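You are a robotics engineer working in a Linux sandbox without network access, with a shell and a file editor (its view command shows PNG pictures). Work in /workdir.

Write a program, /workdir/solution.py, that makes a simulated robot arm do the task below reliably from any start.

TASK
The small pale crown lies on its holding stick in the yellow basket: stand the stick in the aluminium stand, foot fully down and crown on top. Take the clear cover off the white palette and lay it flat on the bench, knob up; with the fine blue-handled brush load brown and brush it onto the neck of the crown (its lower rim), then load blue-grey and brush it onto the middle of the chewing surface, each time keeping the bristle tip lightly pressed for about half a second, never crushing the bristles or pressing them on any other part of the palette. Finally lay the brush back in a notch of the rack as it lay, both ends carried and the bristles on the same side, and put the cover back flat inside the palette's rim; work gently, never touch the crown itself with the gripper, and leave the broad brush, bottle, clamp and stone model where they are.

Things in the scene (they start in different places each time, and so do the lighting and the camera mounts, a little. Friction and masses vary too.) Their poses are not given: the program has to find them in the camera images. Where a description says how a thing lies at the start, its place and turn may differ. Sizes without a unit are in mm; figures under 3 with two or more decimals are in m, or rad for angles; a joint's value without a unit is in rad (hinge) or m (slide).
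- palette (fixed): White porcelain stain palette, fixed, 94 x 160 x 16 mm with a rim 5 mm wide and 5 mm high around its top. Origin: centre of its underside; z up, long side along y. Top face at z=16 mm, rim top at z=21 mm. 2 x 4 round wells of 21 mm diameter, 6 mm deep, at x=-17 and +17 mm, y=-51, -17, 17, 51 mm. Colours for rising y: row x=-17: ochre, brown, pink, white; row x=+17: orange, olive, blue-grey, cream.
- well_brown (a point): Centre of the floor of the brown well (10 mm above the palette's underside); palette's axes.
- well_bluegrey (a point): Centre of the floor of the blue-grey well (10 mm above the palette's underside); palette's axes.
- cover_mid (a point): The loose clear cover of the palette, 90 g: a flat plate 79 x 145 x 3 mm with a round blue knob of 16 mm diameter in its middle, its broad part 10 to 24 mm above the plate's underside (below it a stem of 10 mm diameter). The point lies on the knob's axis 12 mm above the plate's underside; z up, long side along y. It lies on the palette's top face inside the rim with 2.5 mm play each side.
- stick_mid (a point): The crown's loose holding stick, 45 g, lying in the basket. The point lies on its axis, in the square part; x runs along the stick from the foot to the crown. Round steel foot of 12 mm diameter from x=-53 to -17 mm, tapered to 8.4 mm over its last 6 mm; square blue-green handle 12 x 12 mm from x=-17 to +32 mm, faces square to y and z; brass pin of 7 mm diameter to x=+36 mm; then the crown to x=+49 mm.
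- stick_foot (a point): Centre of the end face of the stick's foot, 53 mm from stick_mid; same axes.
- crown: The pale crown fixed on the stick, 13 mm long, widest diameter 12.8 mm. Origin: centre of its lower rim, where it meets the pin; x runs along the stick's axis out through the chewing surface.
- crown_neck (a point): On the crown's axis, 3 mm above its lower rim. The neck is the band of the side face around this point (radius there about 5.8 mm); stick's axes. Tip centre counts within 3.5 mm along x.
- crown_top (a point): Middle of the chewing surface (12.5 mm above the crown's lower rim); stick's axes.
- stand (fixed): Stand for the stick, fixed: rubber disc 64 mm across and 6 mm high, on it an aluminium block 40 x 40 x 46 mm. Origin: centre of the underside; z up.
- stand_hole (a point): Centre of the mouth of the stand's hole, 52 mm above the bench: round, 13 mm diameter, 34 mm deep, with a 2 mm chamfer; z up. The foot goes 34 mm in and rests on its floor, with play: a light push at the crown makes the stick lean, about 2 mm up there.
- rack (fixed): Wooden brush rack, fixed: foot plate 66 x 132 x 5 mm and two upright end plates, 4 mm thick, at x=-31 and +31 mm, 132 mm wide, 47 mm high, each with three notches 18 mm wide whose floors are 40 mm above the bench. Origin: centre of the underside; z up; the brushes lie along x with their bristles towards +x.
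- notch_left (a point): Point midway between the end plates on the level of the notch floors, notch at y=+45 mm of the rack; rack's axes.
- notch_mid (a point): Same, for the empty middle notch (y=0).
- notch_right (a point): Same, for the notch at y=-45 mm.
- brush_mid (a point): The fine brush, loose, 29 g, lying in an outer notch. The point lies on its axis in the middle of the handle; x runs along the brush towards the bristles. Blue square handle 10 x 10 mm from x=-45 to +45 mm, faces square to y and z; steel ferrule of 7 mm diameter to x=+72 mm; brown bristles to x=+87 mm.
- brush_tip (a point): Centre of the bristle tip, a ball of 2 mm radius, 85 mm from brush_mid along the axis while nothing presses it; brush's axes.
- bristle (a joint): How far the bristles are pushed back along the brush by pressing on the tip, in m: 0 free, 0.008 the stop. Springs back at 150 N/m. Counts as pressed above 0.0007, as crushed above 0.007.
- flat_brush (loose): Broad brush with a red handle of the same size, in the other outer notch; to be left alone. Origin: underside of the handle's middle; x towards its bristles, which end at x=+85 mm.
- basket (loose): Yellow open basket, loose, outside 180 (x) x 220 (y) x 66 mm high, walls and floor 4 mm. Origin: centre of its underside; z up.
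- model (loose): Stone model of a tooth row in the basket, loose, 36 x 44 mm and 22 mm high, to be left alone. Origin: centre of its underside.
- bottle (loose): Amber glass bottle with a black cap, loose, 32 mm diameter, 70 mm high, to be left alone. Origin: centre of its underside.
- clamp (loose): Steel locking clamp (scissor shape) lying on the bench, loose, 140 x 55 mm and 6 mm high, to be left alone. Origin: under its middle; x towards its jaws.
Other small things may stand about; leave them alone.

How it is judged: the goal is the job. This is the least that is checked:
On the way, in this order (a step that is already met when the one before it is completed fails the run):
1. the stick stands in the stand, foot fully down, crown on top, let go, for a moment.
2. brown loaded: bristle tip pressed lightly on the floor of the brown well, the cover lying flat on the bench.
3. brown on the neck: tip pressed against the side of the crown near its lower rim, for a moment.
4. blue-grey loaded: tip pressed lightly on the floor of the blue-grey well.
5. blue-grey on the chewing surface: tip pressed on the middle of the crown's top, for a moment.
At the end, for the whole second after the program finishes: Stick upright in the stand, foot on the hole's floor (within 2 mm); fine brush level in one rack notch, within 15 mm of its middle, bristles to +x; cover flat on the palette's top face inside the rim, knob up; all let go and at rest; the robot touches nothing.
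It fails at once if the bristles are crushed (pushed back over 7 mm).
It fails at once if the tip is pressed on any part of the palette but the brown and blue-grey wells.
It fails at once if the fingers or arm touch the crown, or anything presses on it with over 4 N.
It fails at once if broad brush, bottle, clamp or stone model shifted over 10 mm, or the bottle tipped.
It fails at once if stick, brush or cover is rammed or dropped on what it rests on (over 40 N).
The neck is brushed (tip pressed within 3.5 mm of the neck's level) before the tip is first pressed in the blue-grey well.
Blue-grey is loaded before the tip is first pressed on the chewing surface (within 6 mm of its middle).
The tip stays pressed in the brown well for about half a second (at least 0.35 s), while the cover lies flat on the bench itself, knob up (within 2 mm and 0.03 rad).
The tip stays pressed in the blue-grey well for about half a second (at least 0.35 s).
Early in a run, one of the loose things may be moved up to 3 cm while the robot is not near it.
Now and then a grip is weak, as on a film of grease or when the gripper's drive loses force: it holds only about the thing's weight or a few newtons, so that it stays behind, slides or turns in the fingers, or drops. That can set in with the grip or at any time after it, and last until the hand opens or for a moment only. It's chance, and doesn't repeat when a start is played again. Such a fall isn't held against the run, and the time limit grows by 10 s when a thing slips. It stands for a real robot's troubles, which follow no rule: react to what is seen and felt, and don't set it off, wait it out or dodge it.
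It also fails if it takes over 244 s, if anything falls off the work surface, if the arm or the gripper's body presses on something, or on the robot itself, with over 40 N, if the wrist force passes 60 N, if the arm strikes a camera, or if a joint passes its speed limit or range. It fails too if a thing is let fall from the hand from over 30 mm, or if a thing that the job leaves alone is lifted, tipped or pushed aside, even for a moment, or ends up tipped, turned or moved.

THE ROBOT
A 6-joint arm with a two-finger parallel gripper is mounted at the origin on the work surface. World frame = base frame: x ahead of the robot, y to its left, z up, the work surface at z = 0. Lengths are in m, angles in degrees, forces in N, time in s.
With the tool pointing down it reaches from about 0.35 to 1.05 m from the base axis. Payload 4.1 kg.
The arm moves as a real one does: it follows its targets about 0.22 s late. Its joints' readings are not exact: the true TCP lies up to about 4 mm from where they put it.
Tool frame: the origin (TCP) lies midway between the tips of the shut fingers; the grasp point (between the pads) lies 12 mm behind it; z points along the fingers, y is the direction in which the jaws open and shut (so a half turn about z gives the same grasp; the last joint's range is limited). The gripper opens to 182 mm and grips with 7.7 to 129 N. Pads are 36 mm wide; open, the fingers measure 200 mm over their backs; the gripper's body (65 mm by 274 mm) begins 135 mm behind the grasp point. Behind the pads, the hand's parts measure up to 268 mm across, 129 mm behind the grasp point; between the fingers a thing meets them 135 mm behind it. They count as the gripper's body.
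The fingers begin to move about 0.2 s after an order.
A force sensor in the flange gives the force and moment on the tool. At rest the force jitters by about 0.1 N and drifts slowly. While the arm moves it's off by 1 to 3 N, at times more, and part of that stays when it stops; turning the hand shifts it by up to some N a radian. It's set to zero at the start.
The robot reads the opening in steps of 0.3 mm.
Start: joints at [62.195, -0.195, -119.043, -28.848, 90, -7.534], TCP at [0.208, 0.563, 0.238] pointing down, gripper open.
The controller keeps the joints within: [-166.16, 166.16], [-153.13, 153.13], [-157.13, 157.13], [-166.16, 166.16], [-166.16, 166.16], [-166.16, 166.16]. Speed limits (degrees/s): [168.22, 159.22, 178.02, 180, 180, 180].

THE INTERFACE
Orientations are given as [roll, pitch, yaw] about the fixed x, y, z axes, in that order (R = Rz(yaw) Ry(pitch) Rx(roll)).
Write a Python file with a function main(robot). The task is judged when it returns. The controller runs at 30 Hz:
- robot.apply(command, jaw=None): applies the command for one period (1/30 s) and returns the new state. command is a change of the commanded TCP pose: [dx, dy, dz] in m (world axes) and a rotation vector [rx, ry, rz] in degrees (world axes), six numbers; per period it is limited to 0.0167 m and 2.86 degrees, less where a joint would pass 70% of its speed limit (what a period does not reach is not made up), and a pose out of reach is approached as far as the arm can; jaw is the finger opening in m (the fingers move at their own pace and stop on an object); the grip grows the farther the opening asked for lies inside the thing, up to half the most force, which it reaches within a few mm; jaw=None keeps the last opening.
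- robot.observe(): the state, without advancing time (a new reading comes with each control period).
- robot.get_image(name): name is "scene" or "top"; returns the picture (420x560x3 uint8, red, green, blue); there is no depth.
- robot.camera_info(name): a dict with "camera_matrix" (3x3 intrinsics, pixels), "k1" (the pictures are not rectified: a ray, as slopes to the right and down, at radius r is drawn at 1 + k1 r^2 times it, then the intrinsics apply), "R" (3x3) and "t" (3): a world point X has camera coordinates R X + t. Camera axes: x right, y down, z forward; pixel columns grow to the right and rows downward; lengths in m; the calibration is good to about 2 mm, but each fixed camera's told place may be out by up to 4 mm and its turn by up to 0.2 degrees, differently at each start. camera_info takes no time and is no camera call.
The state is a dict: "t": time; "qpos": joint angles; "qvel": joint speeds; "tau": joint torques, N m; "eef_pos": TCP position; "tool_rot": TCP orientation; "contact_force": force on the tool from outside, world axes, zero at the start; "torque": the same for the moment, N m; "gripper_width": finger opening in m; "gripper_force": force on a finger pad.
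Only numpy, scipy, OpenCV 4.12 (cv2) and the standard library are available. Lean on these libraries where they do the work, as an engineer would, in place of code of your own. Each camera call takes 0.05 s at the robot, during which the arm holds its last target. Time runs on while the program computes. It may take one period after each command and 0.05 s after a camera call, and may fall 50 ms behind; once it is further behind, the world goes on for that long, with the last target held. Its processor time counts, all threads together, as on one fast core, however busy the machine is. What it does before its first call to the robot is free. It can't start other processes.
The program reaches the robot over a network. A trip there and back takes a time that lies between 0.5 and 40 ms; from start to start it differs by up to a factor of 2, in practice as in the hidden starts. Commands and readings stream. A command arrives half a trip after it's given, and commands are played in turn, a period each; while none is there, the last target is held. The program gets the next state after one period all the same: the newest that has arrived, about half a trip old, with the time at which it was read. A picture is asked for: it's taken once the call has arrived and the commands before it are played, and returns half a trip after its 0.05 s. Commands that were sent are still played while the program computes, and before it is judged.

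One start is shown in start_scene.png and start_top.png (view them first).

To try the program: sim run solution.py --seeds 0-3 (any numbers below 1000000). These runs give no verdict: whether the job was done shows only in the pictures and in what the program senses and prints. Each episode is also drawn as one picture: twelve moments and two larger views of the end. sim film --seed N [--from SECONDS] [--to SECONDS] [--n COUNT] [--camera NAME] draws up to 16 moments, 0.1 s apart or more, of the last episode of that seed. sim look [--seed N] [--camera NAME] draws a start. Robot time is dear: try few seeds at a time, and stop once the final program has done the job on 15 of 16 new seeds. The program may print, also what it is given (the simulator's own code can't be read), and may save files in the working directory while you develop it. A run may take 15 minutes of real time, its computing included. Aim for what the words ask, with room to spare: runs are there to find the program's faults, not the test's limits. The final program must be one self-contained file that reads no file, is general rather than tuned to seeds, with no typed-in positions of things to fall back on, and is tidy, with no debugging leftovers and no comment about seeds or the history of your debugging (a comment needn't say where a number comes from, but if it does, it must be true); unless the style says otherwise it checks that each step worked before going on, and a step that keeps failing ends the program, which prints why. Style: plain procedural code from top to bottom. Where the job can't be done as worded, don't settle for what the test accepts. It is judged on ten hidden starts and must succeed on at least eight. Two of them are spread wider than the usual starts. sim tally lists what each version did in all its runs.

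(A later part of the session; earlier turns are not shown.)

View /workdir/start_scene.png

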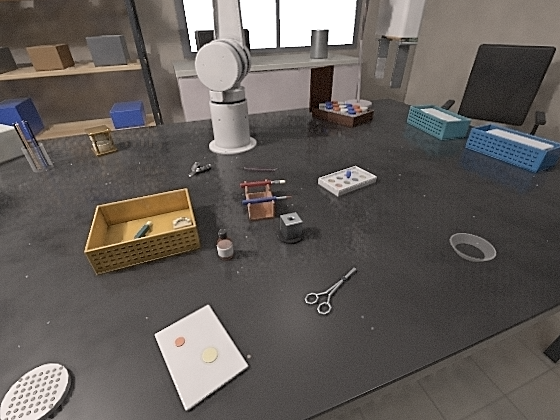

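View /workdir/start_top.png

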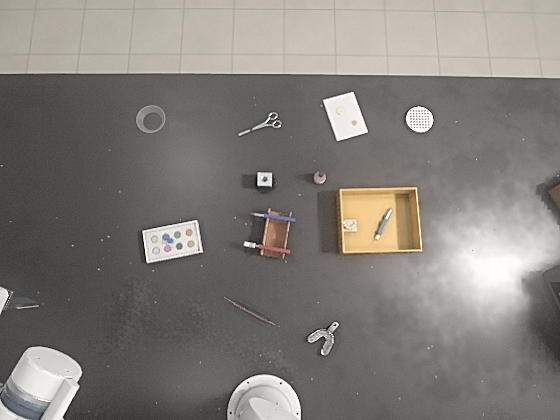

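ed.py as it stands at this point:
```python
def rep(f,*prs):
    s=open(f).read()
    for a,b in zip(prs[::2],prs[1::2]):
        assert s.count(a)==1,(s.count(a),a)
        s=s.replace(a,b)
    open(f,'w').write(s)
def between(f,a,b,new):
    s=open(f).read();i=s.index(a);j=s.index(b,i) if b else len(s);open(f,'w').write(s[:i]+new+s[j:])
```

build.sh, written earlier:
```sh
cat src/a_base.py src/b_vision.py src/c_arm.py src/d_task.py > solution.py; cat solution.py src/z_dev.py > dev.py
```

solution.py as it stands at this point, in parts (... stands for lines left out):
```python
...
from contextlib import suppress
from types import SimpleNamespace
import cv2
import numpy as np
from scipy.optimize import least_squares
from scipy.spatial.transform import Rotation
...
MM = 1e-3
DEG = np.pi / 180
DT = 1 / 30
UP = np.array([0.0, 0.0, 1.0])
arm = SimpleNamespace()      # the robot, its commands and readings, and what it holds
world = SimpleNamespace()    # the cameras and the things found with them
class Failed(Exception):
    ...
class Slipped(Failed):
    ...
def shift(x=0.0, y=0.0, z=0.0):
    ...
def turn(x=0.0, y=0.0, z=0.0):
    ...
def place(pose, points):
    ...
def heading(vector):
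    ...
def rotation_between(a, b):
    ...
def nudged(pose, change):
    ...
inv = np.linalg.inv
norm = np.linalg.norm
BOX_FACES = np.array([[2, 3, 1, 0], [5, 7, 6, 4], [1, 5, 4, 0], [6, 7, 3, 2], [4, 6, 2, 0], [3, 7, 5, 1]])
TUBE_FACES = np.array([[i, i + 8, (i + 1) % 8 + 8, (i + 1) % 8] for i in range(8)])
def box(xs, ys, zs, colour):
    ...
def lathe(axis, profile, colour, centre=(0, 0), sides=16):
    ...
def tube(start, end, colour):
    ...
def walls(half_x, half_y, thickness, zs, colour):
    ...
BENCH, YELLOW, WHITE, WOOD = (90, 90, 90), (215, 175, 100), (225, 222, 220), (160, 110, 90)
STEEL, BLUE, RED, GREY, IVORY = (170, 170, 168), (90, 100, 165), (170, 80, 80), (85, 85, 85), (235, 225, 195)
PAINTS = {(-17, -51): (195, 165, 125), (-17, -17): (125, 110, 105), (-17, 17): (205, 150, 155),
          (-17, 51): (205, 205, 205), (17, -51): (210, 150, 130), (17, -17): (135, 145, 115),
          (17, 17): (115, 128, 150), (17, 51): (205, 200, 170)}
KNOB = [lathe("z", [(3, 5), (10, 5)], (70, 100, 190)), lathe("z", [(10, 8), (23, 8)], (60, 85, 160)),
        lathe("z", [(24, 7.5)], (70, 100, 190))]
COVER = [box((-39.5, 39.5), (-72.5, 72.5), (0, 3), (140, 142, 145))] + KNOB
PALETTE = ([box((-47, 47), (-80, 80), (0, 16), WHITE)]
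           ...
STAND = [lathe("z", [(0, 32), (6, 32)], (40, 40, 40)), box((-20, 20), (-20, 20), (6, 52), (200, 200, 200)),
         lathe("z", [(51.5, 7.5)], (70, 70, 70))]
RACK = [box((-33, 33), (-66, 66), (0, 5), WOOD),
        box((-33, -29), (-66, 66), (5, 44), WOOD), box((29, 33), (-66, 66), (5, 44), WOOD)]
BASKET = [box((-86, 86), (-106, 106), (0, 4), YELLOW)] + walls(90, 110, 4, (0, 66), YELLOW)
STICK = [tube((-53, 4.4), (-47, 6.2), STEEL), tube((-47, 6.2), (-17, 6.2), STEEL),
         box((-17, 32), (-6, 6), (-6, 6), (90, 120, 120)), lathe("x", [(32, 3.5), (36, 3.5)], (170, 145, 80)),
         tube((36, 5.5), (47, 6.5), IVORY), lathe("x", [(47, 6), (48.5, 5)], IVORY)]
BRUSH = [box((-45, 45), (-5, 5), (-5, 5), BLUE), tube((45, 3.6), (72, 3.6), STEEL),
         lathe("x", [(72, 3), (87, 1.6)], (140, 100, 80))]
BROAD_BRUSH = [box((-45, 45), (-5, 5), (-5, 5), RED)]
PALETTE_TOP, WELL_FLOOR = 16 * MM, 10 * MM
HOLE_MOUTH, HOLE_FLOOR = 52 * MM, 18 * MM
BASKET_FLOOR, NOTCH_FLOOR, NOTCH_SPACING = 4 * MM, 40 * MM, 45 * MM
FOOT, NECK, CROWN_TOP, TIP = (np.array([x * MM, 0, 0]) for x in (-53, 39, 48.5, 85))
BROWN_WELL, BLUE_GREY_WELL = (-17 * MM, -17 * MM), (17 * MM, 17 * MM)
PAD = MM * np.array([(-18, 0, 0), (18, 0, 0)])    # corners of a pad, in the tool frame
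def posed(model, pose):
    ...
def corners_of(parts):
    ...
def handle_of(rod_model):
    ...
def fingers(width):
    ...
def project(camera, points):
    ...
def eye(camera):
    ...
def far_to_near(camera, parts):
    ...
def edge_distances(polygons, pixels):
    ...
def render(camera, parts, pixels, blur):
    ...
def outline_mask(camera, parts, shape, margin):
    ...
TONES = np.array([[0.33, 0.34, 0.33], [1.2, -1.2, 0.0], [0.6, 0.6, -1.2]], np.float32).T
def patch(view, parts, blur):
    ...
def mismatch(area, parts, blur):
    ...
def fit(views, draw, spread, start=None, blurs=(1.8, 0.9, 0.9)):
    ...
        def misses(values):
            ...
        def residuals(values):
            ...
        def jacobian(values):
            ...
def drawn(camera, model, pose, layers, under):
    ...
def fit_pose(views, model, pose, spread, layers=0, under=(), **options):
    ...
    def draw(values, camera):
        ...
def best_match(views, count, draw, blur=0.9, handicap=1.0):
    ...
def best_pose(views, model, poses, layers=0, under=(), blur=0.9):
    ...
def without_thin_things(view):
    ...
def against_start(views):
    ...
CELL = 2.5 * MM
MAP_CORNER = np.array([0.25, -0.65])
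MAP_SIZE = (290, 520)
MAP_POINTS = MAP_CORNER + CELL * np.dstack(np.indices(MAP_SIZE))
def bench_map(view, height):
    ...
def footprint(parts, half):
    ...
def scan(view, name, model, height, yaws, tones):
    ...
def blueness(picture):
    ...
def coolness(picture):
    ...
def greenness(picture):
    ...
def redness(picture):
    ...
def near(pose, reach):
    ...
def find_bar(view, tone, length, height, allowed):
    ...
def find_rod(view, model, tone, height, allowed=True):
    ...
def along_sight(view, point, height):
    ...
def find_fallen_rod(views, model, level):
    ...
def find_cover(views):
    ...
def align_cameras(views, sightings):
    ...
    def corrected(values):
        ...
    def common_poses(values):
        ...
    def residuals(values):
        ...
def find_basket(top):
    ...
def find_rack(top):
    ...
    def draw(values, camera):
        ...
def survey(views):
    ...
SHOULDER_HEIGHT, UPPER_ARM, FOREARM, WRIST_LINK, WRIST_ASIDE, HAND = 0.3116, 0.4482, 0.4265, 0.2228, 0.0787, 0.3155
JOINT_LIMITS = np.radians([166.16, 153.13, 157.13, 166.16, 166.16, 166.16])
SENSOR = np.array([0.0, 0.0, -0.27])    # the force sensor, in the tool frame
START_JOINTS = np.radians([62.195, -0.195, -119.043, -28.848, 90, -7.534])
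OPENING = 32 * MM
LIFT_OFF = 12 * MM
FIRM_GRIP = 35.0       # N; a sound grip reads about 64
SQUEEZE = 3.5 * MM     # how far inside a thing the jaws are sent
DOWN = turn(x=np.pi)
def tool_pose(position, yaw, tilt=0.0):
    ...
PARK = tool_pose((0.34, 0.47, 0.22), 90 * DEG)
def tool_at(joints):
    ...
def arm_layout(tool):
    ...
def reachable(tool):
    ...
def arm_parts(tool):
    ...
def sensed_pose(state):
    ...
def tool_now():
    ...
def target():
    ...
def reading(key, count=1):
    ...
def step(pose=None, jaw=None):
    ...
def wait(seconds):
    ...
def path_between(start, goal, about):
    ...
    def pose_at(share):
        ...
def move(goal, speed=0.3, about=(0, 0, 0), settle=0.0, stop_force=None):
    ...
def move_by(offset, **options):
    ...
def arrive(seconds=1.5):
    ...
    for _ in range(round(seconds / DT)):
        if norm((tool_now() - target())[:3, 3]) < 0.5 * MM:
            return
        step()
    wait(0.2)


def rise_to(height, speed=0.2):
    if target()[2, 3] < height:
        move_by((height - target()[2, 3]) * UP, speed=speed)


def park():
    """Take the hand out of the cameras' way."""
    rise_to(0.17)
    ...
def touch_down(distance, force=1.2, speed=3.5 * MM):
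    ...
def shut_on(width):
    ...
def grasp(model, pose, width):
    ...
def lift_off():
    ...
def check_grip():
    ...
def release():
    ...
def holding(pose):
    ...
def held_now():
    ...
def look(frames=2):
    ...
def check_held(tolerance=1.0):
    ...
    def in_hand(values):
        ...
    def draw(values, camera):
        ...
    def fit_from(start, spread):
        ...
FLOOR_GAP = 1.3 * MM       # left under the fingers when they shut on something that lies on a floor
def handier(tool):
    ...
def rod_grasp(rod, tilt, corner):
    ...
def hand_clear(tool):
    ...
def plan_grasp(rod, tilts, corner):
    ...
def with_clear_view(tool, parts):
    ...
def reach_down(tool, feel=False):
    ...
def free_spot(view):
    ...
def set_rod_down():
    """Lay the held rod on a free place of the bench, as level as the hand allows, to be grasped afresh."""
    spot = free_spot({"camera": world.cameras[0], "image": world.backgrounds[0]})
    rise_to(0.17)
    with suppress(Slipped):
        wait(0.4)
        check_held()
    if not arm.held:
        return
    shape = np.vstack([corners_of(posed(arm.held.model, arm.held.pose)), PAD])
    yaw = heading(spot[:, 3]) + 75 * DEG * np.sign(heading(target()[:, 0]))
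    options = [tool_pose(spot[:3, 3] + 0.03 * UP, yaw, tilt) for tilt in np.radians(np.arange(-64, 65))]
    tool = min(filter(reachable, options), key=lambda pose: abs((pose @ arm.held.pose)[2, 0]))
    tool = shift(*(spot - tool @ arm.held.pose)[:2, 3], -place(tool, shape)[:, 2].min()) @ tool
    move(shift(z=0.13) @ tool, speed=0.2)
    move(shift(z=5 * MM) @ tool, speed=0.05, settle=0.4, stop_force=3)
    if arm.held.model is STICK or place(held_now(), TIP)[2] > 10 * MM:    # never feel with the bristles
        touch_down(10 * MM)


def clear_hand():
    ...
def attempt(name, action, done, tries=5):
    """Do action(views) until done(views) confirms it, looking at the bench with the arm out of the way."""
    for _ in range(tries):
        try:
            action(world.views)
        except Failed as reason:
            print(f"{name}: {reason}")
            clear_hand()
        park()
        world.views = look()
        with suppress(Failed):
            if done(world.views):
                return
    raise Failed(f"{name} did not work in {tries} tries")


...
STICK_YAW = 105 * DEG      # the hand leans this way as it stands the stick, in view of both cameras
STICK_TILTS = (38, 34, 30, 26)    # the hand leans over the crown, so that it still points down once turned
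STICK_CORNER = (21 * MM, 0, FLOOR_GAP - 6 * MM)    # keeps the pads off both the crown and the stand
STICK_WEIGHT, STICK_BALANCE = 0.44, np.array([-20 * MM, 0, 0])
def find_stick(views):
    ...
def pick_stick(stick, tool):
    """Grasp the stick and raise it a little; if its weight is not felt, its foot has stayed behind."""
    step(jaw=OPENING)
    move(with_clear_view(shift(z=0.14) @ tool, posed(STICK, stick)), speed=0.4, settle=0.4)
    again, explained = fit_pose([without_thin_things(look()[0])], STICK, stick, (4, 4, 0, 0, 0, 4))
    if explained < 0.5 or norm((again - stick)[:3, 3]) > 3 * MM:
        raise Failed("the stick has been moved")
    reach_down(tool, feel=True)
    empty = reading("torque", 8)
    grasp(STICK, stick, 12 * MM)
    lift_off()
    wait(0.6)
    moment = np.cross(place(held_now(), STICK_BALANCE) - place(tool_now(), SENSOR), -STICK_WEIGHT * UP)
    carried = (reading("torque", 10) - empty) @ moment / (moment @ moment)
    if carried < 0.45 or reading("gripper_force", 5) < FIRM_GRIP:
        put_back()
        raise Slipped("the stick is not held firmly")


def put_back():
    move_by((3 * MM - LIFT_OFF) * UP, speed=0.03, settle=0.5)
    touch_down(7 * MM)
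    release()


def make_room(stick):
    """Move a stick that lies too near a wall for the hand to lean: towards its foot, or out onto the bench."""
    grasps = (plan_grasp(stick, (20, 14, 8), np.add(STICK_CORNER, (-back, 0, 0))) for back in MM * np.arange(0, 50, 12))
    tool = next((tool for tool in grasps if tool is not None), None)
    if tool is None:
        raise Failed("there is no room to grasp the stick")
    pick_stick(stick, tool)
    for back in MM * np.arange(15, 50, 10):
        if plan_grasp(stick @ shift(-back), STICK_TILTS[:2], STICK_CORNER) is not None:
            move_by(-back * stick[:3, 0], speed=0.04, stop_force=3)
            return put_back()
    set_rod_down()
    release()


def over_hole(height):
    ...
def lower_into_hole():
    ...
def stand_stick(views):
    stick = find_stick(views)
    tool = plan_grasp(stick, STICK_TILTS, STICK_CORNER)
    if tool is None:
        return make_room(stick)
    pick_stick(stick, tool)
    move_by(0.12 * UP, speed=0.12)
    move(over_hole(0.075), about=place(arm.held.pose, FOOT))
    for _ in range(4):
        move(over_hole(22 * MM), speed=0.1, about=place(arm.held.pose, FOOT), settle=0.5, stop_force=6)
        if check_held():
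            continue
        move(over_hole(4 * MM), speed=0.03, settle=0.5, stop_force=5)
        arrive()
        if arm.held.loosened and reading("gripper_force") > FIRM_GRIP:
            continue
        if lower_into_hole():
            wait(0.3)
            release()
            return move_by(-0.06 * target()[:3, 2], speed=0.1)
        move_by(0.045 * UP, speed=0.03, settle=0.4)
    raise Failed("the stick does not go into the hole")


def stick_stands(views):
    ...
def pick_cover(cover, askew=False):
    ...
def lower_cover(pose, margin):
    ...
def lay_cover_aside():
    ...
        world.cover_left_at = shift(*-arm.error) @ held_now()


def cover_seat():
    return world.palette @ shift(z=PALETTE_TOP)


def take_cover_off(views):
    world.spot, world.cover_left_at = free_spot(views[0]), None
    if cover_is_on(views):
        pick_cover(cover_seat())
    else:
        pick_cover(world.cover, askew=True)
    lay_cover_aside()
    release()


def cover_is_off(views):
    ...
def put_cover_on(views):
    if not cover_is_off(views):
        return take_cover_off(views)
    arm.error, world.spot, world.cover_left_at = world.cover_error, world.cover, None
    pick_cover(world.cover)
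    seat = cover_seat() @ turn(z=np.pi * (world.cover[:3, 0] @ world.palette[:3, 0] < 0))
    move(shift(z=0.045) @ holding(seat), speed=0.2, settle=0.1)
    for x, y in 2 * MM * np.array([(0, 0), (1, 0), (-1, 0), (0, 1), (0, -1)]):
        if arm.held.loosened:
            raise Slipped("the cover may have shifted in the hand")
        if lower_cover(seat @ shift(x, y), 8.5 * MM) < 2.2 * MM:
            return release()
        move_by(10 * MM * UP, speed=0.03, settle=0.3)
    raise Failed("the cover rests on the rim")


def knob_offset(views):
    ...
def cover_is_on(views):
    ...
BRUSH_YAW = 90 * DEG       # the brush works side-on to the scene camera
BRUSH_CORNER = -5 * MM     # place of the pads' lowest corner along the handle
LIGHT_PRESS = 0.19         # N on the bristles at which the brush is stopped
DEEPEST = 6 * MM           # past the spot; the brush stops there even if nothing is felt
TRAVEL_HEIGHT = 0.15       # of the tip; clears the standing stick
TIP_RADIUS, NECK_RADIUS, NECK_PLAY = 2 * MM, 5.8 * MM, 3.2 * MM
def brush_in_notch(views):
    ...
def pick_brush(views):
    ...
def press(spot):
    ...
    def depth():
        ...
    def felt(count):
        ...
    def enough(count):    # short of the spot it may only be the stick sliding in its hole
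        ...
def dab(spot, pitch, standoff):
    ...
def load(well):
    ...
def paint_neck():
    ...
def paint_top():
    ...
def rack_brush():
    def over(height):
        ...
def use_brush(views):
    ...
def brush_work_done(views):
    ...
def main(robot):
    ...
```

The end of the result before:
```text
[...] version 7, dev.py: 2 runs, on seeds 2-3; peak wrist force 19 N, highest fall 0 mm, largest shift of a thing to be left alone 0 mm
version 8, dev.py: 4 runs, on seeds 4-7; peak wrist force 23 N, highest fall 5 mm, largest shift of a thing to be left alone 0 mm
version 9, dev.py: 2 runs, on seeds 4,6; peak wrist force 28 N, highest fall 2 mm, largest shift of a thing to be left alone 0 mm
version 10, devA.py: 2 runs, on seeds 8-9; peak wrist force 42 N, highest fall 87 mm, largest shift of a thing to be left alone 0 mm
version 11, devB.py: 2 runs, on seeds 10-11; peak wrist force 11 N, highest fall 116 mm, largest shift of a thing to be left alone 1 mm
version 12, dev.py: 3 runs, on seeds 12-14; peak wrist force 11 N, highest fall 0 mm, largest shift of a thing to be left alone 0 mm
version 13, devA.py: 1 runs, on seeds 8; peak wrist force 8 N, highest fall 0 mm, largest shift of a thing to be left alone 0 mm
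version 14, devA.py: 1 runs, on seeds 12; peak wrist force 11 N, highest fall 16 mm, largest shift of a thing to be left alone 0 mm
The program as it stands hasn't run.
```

```bash
cd /workdir && cat > e.py <<'EOF'
from ed import rep
rep('src/d_task.py','if explained < 0.5 or norm((again','if explained < 0.72 or norm((again')
rep('src/d_task.py','''    options = [tool_pose(spot[:3, 3] + 0.03 * UP, yaw, tilt) for tilt in np.radians(np.arange(-64, 65))]
    tool = min(filter(reachable, options), key=lambda pose: abs((pose @ arm.held.pose)[2, 0]))
''','''    options = [tool_pose(spot[:3, 3] + 0.03 * UP, yaw, tilt) for tilt in np.radians(np.arange(-64, 65))]
    tool = min(options, key=lambda pose: abs((pose @ arm.held.pose)[2, 0]) + (not reachable(pose)))
''')
rep('src/d_task.py','''            if done(world.views):
                return
''','''            if done(world.views):
                print(f"{name}: confirmed at {reading('t'):.0f} s")
                return
''')
rep('src/c_arm.py','''def rise_to(height, speed=0.2):
    if target()[2, 3] < height:
        move_by((height - target()[2, 3]) * UP, speed=speed)''','''def rise_to(height):
    if target()[2, 3] < height:
        move_by((height - target()[2, 3]) * UP, speed=0.2)''')
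rep('src/d_task.py','''            move_by(-back * stick[:3, 0], speed=0.04, stop_force=3)
            return put_back()
''','''            move_by(-back * stick[:3, 0], speed=0.04, stop_force=3)
            put_back()
            return
''')
rep('src/d_task.py','''        return make_room(stick)
''','''        make_room(stick)
        return
''')
rep('src/d_task.py','''            return move_by(-0.06 * target()[:3, 2], speed=0.1)
''','''            move_by(-0.06 * target()[:3, 2], speed=0.1)
            return
''')
rep('src/d_task.py','''        return take_cover_off(views)
''','''        take_cover_off(views)
        return
''')
rep('src/d_task.py','''            return release()
''','''            release()
            return
''')
EOF
python3 e.py && sh build.sh && grep -n "rise_to(" solution.py && sim run dev.py --seeds 100-103 | grep -v 'held False'
```

```text
700:def rise_to(height):
707:    rise_to(0.17)
921:    rise_to(0.17)
1123:    rise_to(0.07)
seed 100: ran (153.99 s, 9.64 s of it while the program computed)
  peaks (forces smoothed over 0.04 s; joint_speed as a share of its limit): {'wrist_N': 10.75, 'joint_speed': 0.4}
  printed:
    0.0 stand_stick
       15.6 touch True 5.891801113938192
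       20.0 grasp w 11.2 F 64.4 err [ 0.   0.  -1.9]
       carried 1.07 tilt 30
    32.1 lower_into_hole
       39.4 foot [ 1.2 -0.8 20.2] pad 60.6
       standing True [ 2.4 -9.2  9.3] expl 0.92
    standing the stick: confirmed at 45 s
    44.7 take_cover_off
       cover on True [3.3 0.4 1.8] expl 0.83
       55.9 grasp w 14.7 F 64.5 err [1.7 1.2 1.4]
       63.2 touch True [612.7 182.5   0.2]
       cover off True [614.  182.3   0. ] yaw 0.8 expl 0.90 err [2.9 1.  1.2]
    taking the cover off: confirmed at 68 s
    67.8 pick_brush
       brush [1.8 2.1 0. ] True [-0.5  0.   2.4 20.8 -1.3] expl 0.75
       77.6 grasp w 9.6 F 64.5 err [2.9 1.  1.2]
    80.3 load
       press True depth 1.7 F 0.40 travel 2.6 t>.12N 0.70 off [ 0.7 -0.7 -1.8]
    90.2 paint_neck
       press True depth 5.0 F -0.03 travel 0.7 t>.12N 1.03 off [-1.1  5.  -0.6]
       standing True [ 1.9 22.4  1.3] expl 0.79
    100.6 load
       press True depth 2.2 F 0.41 travel 2.4 t>.12N 0.63 off [ 0.2  0.  -2.2]
    110.6 paint_top
       press True depth 1.2 F 0.53 travel 3.7 t>.12N 0.87 off [ 0.  -0.1 -1.3]
    118.8 rack_brush
       126.9 touch True [539.6 -13.9  48.9]
       brush [ 5.9 -0.3  0. ] True [-1.3 -0.   2.7 21.4  2.1] expl 0.75
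    painting: confirmed at 131 s
    131.4 put_cover_on
       cover off True [613.9 182.3   0. ] yaw 0.8 expl 0.90 err [2.8 1.1 1.2]
       140.5 grasp w 14.7 F 64.5 err [2.8 1.1 1.2]
       147.7 touch True [490.2 216.8  15.7]
       cover on True [2.5 0.3 2.2] expl 0.83
    putting the cover on: confirmed at 152 s
       standing True [ 2.8 22.3  5.7] expl 0.91
    Done.
    weak at []
    end 152.0
    logs/021_6305.pkl
seed 101: ran (159.13 s, 10.07 s of it while the program computed)
  peaks (forces smoothed over 0.04 s; joint_speed as a share of its limit): {'wrist_N': 9.1, 'joint_speed': 0.4}
  printed:
    0.0 stand_stick
       15.9 touch True 4.282788822578666
       26.6 grasp w 11.2 F 64.5 err [ 0.   0.  -0.3]
       carried 1.02 tilt 30
    36.8 lower_into_hole
       43.4 foot [ 0.4 -1.7 18.2] pad 59.3
       standing True [  1.  -11.2  11.2] expl 0.93
    standing the stick: confirmed at 49 s
    48.9 take_cover_off
       cover on True [0.  1.5 1. ] expl 0.92
       57.0 grasp w 14.7 F 64.5 err [ 7.3  1.9 -0.9]
       64.3 touch True [608.1 321.8   0.2]
       cover off True [607.4 323.5   0. ] yaw -0.5 expl 0.95 err [ 6.5  3.6 -1.1]
    taking the cover off: confirmed at 69 s
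    68.8 pick_brush
       brush [-6.8 -3.7  0. ] True [ 0.8 -0.   1.2 -0.6  0.7] expl 0.77
       78.9 grasp w 9.6 F 64.5 err [ 6.5  3.6 -1.1]
    81.5 load
       press True depth 5.5 F -0.14 travel 3.9 t>.12N 0.80 off [ 0.2  0.  -5.6]
    92.2 paint_neck
       press True depth 4.8 F 0.16 travel 4.2 t>.12N 0.97 off [-0.7  4.8 -0.6]
       standing True [ 0.9 26.2  5.9] expl 0.96
    102.5 load
       press True depth 3.7 F 0.34 travel 3.9 t>.12N 0.80 off [ 0.2 -0.1 -3.7]
    112.9 paint_top
       press True depth 4.8 F 0.37 travel 3.1 t>.12N 0.77 off [ 0.   0.3 -4.8]
    122.2 rack_brush
       132.1 touch True [553.8 -96.4  45.5]
       brush [-4. -1.  0.] True [ 1.2 -0.2  1.3  0.4  0.9] expl 0.81
    painting: confirmed at 137 s
    136.9 put_cover_on
       cover off True [607.4 323.5   0. ] yaw -0.5 expl 0.95 err [ 6.5  3.6 -1.1]
       145.8 grasp w 14.7 F 64.5 err [ 6.5  3.6 -1.1]
       153.1 touch True [477.1 301.7  15.8]
       cover on True [0.8 0.1 0.7] expl 0.91
    putting the cover on: confirmed at 157 s
       standing True [ 1.  26.6 11.1] expl 0.93
    Done.
    weak at [19.9, 23.1]
    end 157.1
    logs/020_7080.pkl
seed 102: ran (152.12 s, 9.73 s of it while the program computed)
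  peaks (forces smoothed over 0.04 s; joint_speed as a share of its limit): {'wrist_N': 9.71, 'joint_speed': 0.4}
  printed:
    0.0 stand_stick
       15.8 touch True 4.042768944372166
       20.4 grasp w 11.2 F 64.4 err [ 0.  0. -0.]
       carried 1.14 tilt 34
    29.3 lower_into_hole
       36.6 foot [ 1.4 -1.5 18.8] pad 65.0
       standing True [  1.2 -12.   -7. ] expl 0.92
    standing the stick: confirmed at 43 s
    42.5 take_cover_off
       cover on True [0.2 1.  0.2] expl 0.92
       50.5 grasp w 14.7 F 64.5 err [ 5.3  0.9 -0.8]
       57.9 touch True [590.1 307.5   0.2]
       cover off True [589.5 308.4   0. ] yaw -0.1 expl 0.95 err [ 4.6  1.7 -1. ]
    taking the cover off: confirmed at 62 s
    62.2 pick_brush
       brush [-5.9 -3.2  0. ] True [  3.9  -0.3   1.4 -32.9  15.9] expl 0.58
       72.2 grasp w 9.6 F 64.5 err [ 4.6  1.7 -1. ]
    74.8 load
       press True depth 4.9 F 0.59 travel 3.2 t>.12N 0.73 off [-0.   0.6 -4.9]
    85.2 paint_neck
       press True depth 4.8 F 0.28 travel 5.0 t>.12N 1.03 off [-0.5  4.8 -0.5]
       standing True [  1.3  20.7 -11.9] expl 0.87
    95.6 load
       press True depth 4.5 F 0.28 travel 3.0 t>.12N 0.63 off [ 0.4 -0.3 -4.6]
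    106.2 paint_top
       press True depth 4.0 F 0.41 travel 3.3 t>.12N 0.77 off [ 0.1  0.1 -4. ]
    115.7 rack_brush
       125.3 touch True [604.6 -13.   46. ]
       brush [-3.9 -0.1  0. ] True [  2.9  -0.2   1.1 -11.5   8.3] expl 0.46
    painting: confirmed at 130 s
    129.9 put_cover_on
       cover off True [589.5 308.4   0. ] yaw -0.2 expl 0.95 err [ 4.6  1.7 -1. ]
       139.0 grasp w 14.7 F 64.5 err [ 4.6  1.7 -1. ]
       146.2 touch True [459.9 300.7  15.7]
       cover on True [0.2 0.3 0.3] expl 0.92
    putting the cover on: confirmed at 150 s
       standing True [ 1.3 23.6 -8.8] expl 0.92
    Done.
    weak at []
    end 150.2
    logs/019_7025.pkl
seed 103: ran (151.13 s, 10.01 s of it while the program computed)
  peaks (forces smoothed over 0.04 s; joint_speed as a share of its limit): {'wrist_N': 9.97, 'joint_speed': 0.4}
  printed:
    0.0 stand_stick
       15.7 touch True 6.041527521212118
       20.1 grasp w 11.2 F 64.5 err [ 0.  0. -2.]
       carried 1.46 tilt 34
    32.2 lower_into_hole
       38.7 foot [ 0.  -0.3 18.9] pad 63.2
       standing True [ 2.  -4.5 -0. ] expl 0.93
    standing the stick: confirmed at 44 s
    44.0 take_cover_off
       cover on True [ 1.8 -2.7  2. ] expl 0.87
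       52.1 grasp w 14.7 F 64.5 err [0.1 2.5 0.6]
       59.5 touch True [575.1 312.6   0.2]
       cover off True [577.1 311.7   0. ] yaw 0.4 expl 0.93 err [1.9 1.5 0.3]
    taking the cover off: confirmed at 64 s
    63.8 pick_brush
       brush [-7.9 -2.6  0. ] True [ 0.1 -0.3  0.7 35.6 -4.2] expl 0.68
       73.8 grasp w 9.6 F 64.5 err [1.9 1.5 0.3]
    76.4 load
       press True depth 1.8 F 0.40 travel 2.9 t>.12N 0.70 off [ 0.2 -0.  -1.9]
    86.2 paint_neck
       press True depth 1.8 F 0.68 travel 4.6 t>.12N 1.03 off [-0.3  1.7 -1. ]
       standing True [ 1.4 35.1  3.1] expl 0.93
    96.0 load
       press True depth 2.5 F 0.09 travel 3.2 t>.12N 0.70 off [ 0.2  0.1 -2.5]
    106.0 paint_top
       press True depth 3.2 F 0.57 travel 3.1 t>.12N 0.77 off [-0.2  0.6 -3.1]
    114.8 rack_brush
       124.0 touch True [584.9 -43.4  46.4]
       brush [-2.5 -0.7  0. ] True [-0.  -0.5  0.7 30.1 -1.4] expl 0.71
    painting: confirmed at 129 s
    128.7 put_cover_on
       cover off True [577.1 311.7   0. ] yaw 0.4 expl 0.93 err [1.9 1.5 0.3]
       137.8 grasp w 14.7 F 64.5 err [1.9 1.5 0.3]
       145.1 touch True [446.  278.7  15.7]
       cover on True [ 1.4 -1.4  1.8] expl 0.89
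    putting the cover on: confirmed at 149 s
       standing True [ 1.5 35.6  6.6] expl 0.93
    Done.
    weak at []
    end 149.1
    logs/018_6954.pkl
seed 100 drawn, picture: /workdir/pics/film_66_100.png
seed 101 drawn, picture: /workdir/pics/film_66_101.png
seed 102 drawn, picture: /workdir/pics/film_66_102.png
seed 103 drawn, picture: /workdir/pics/film_66_103.png
4 run
```

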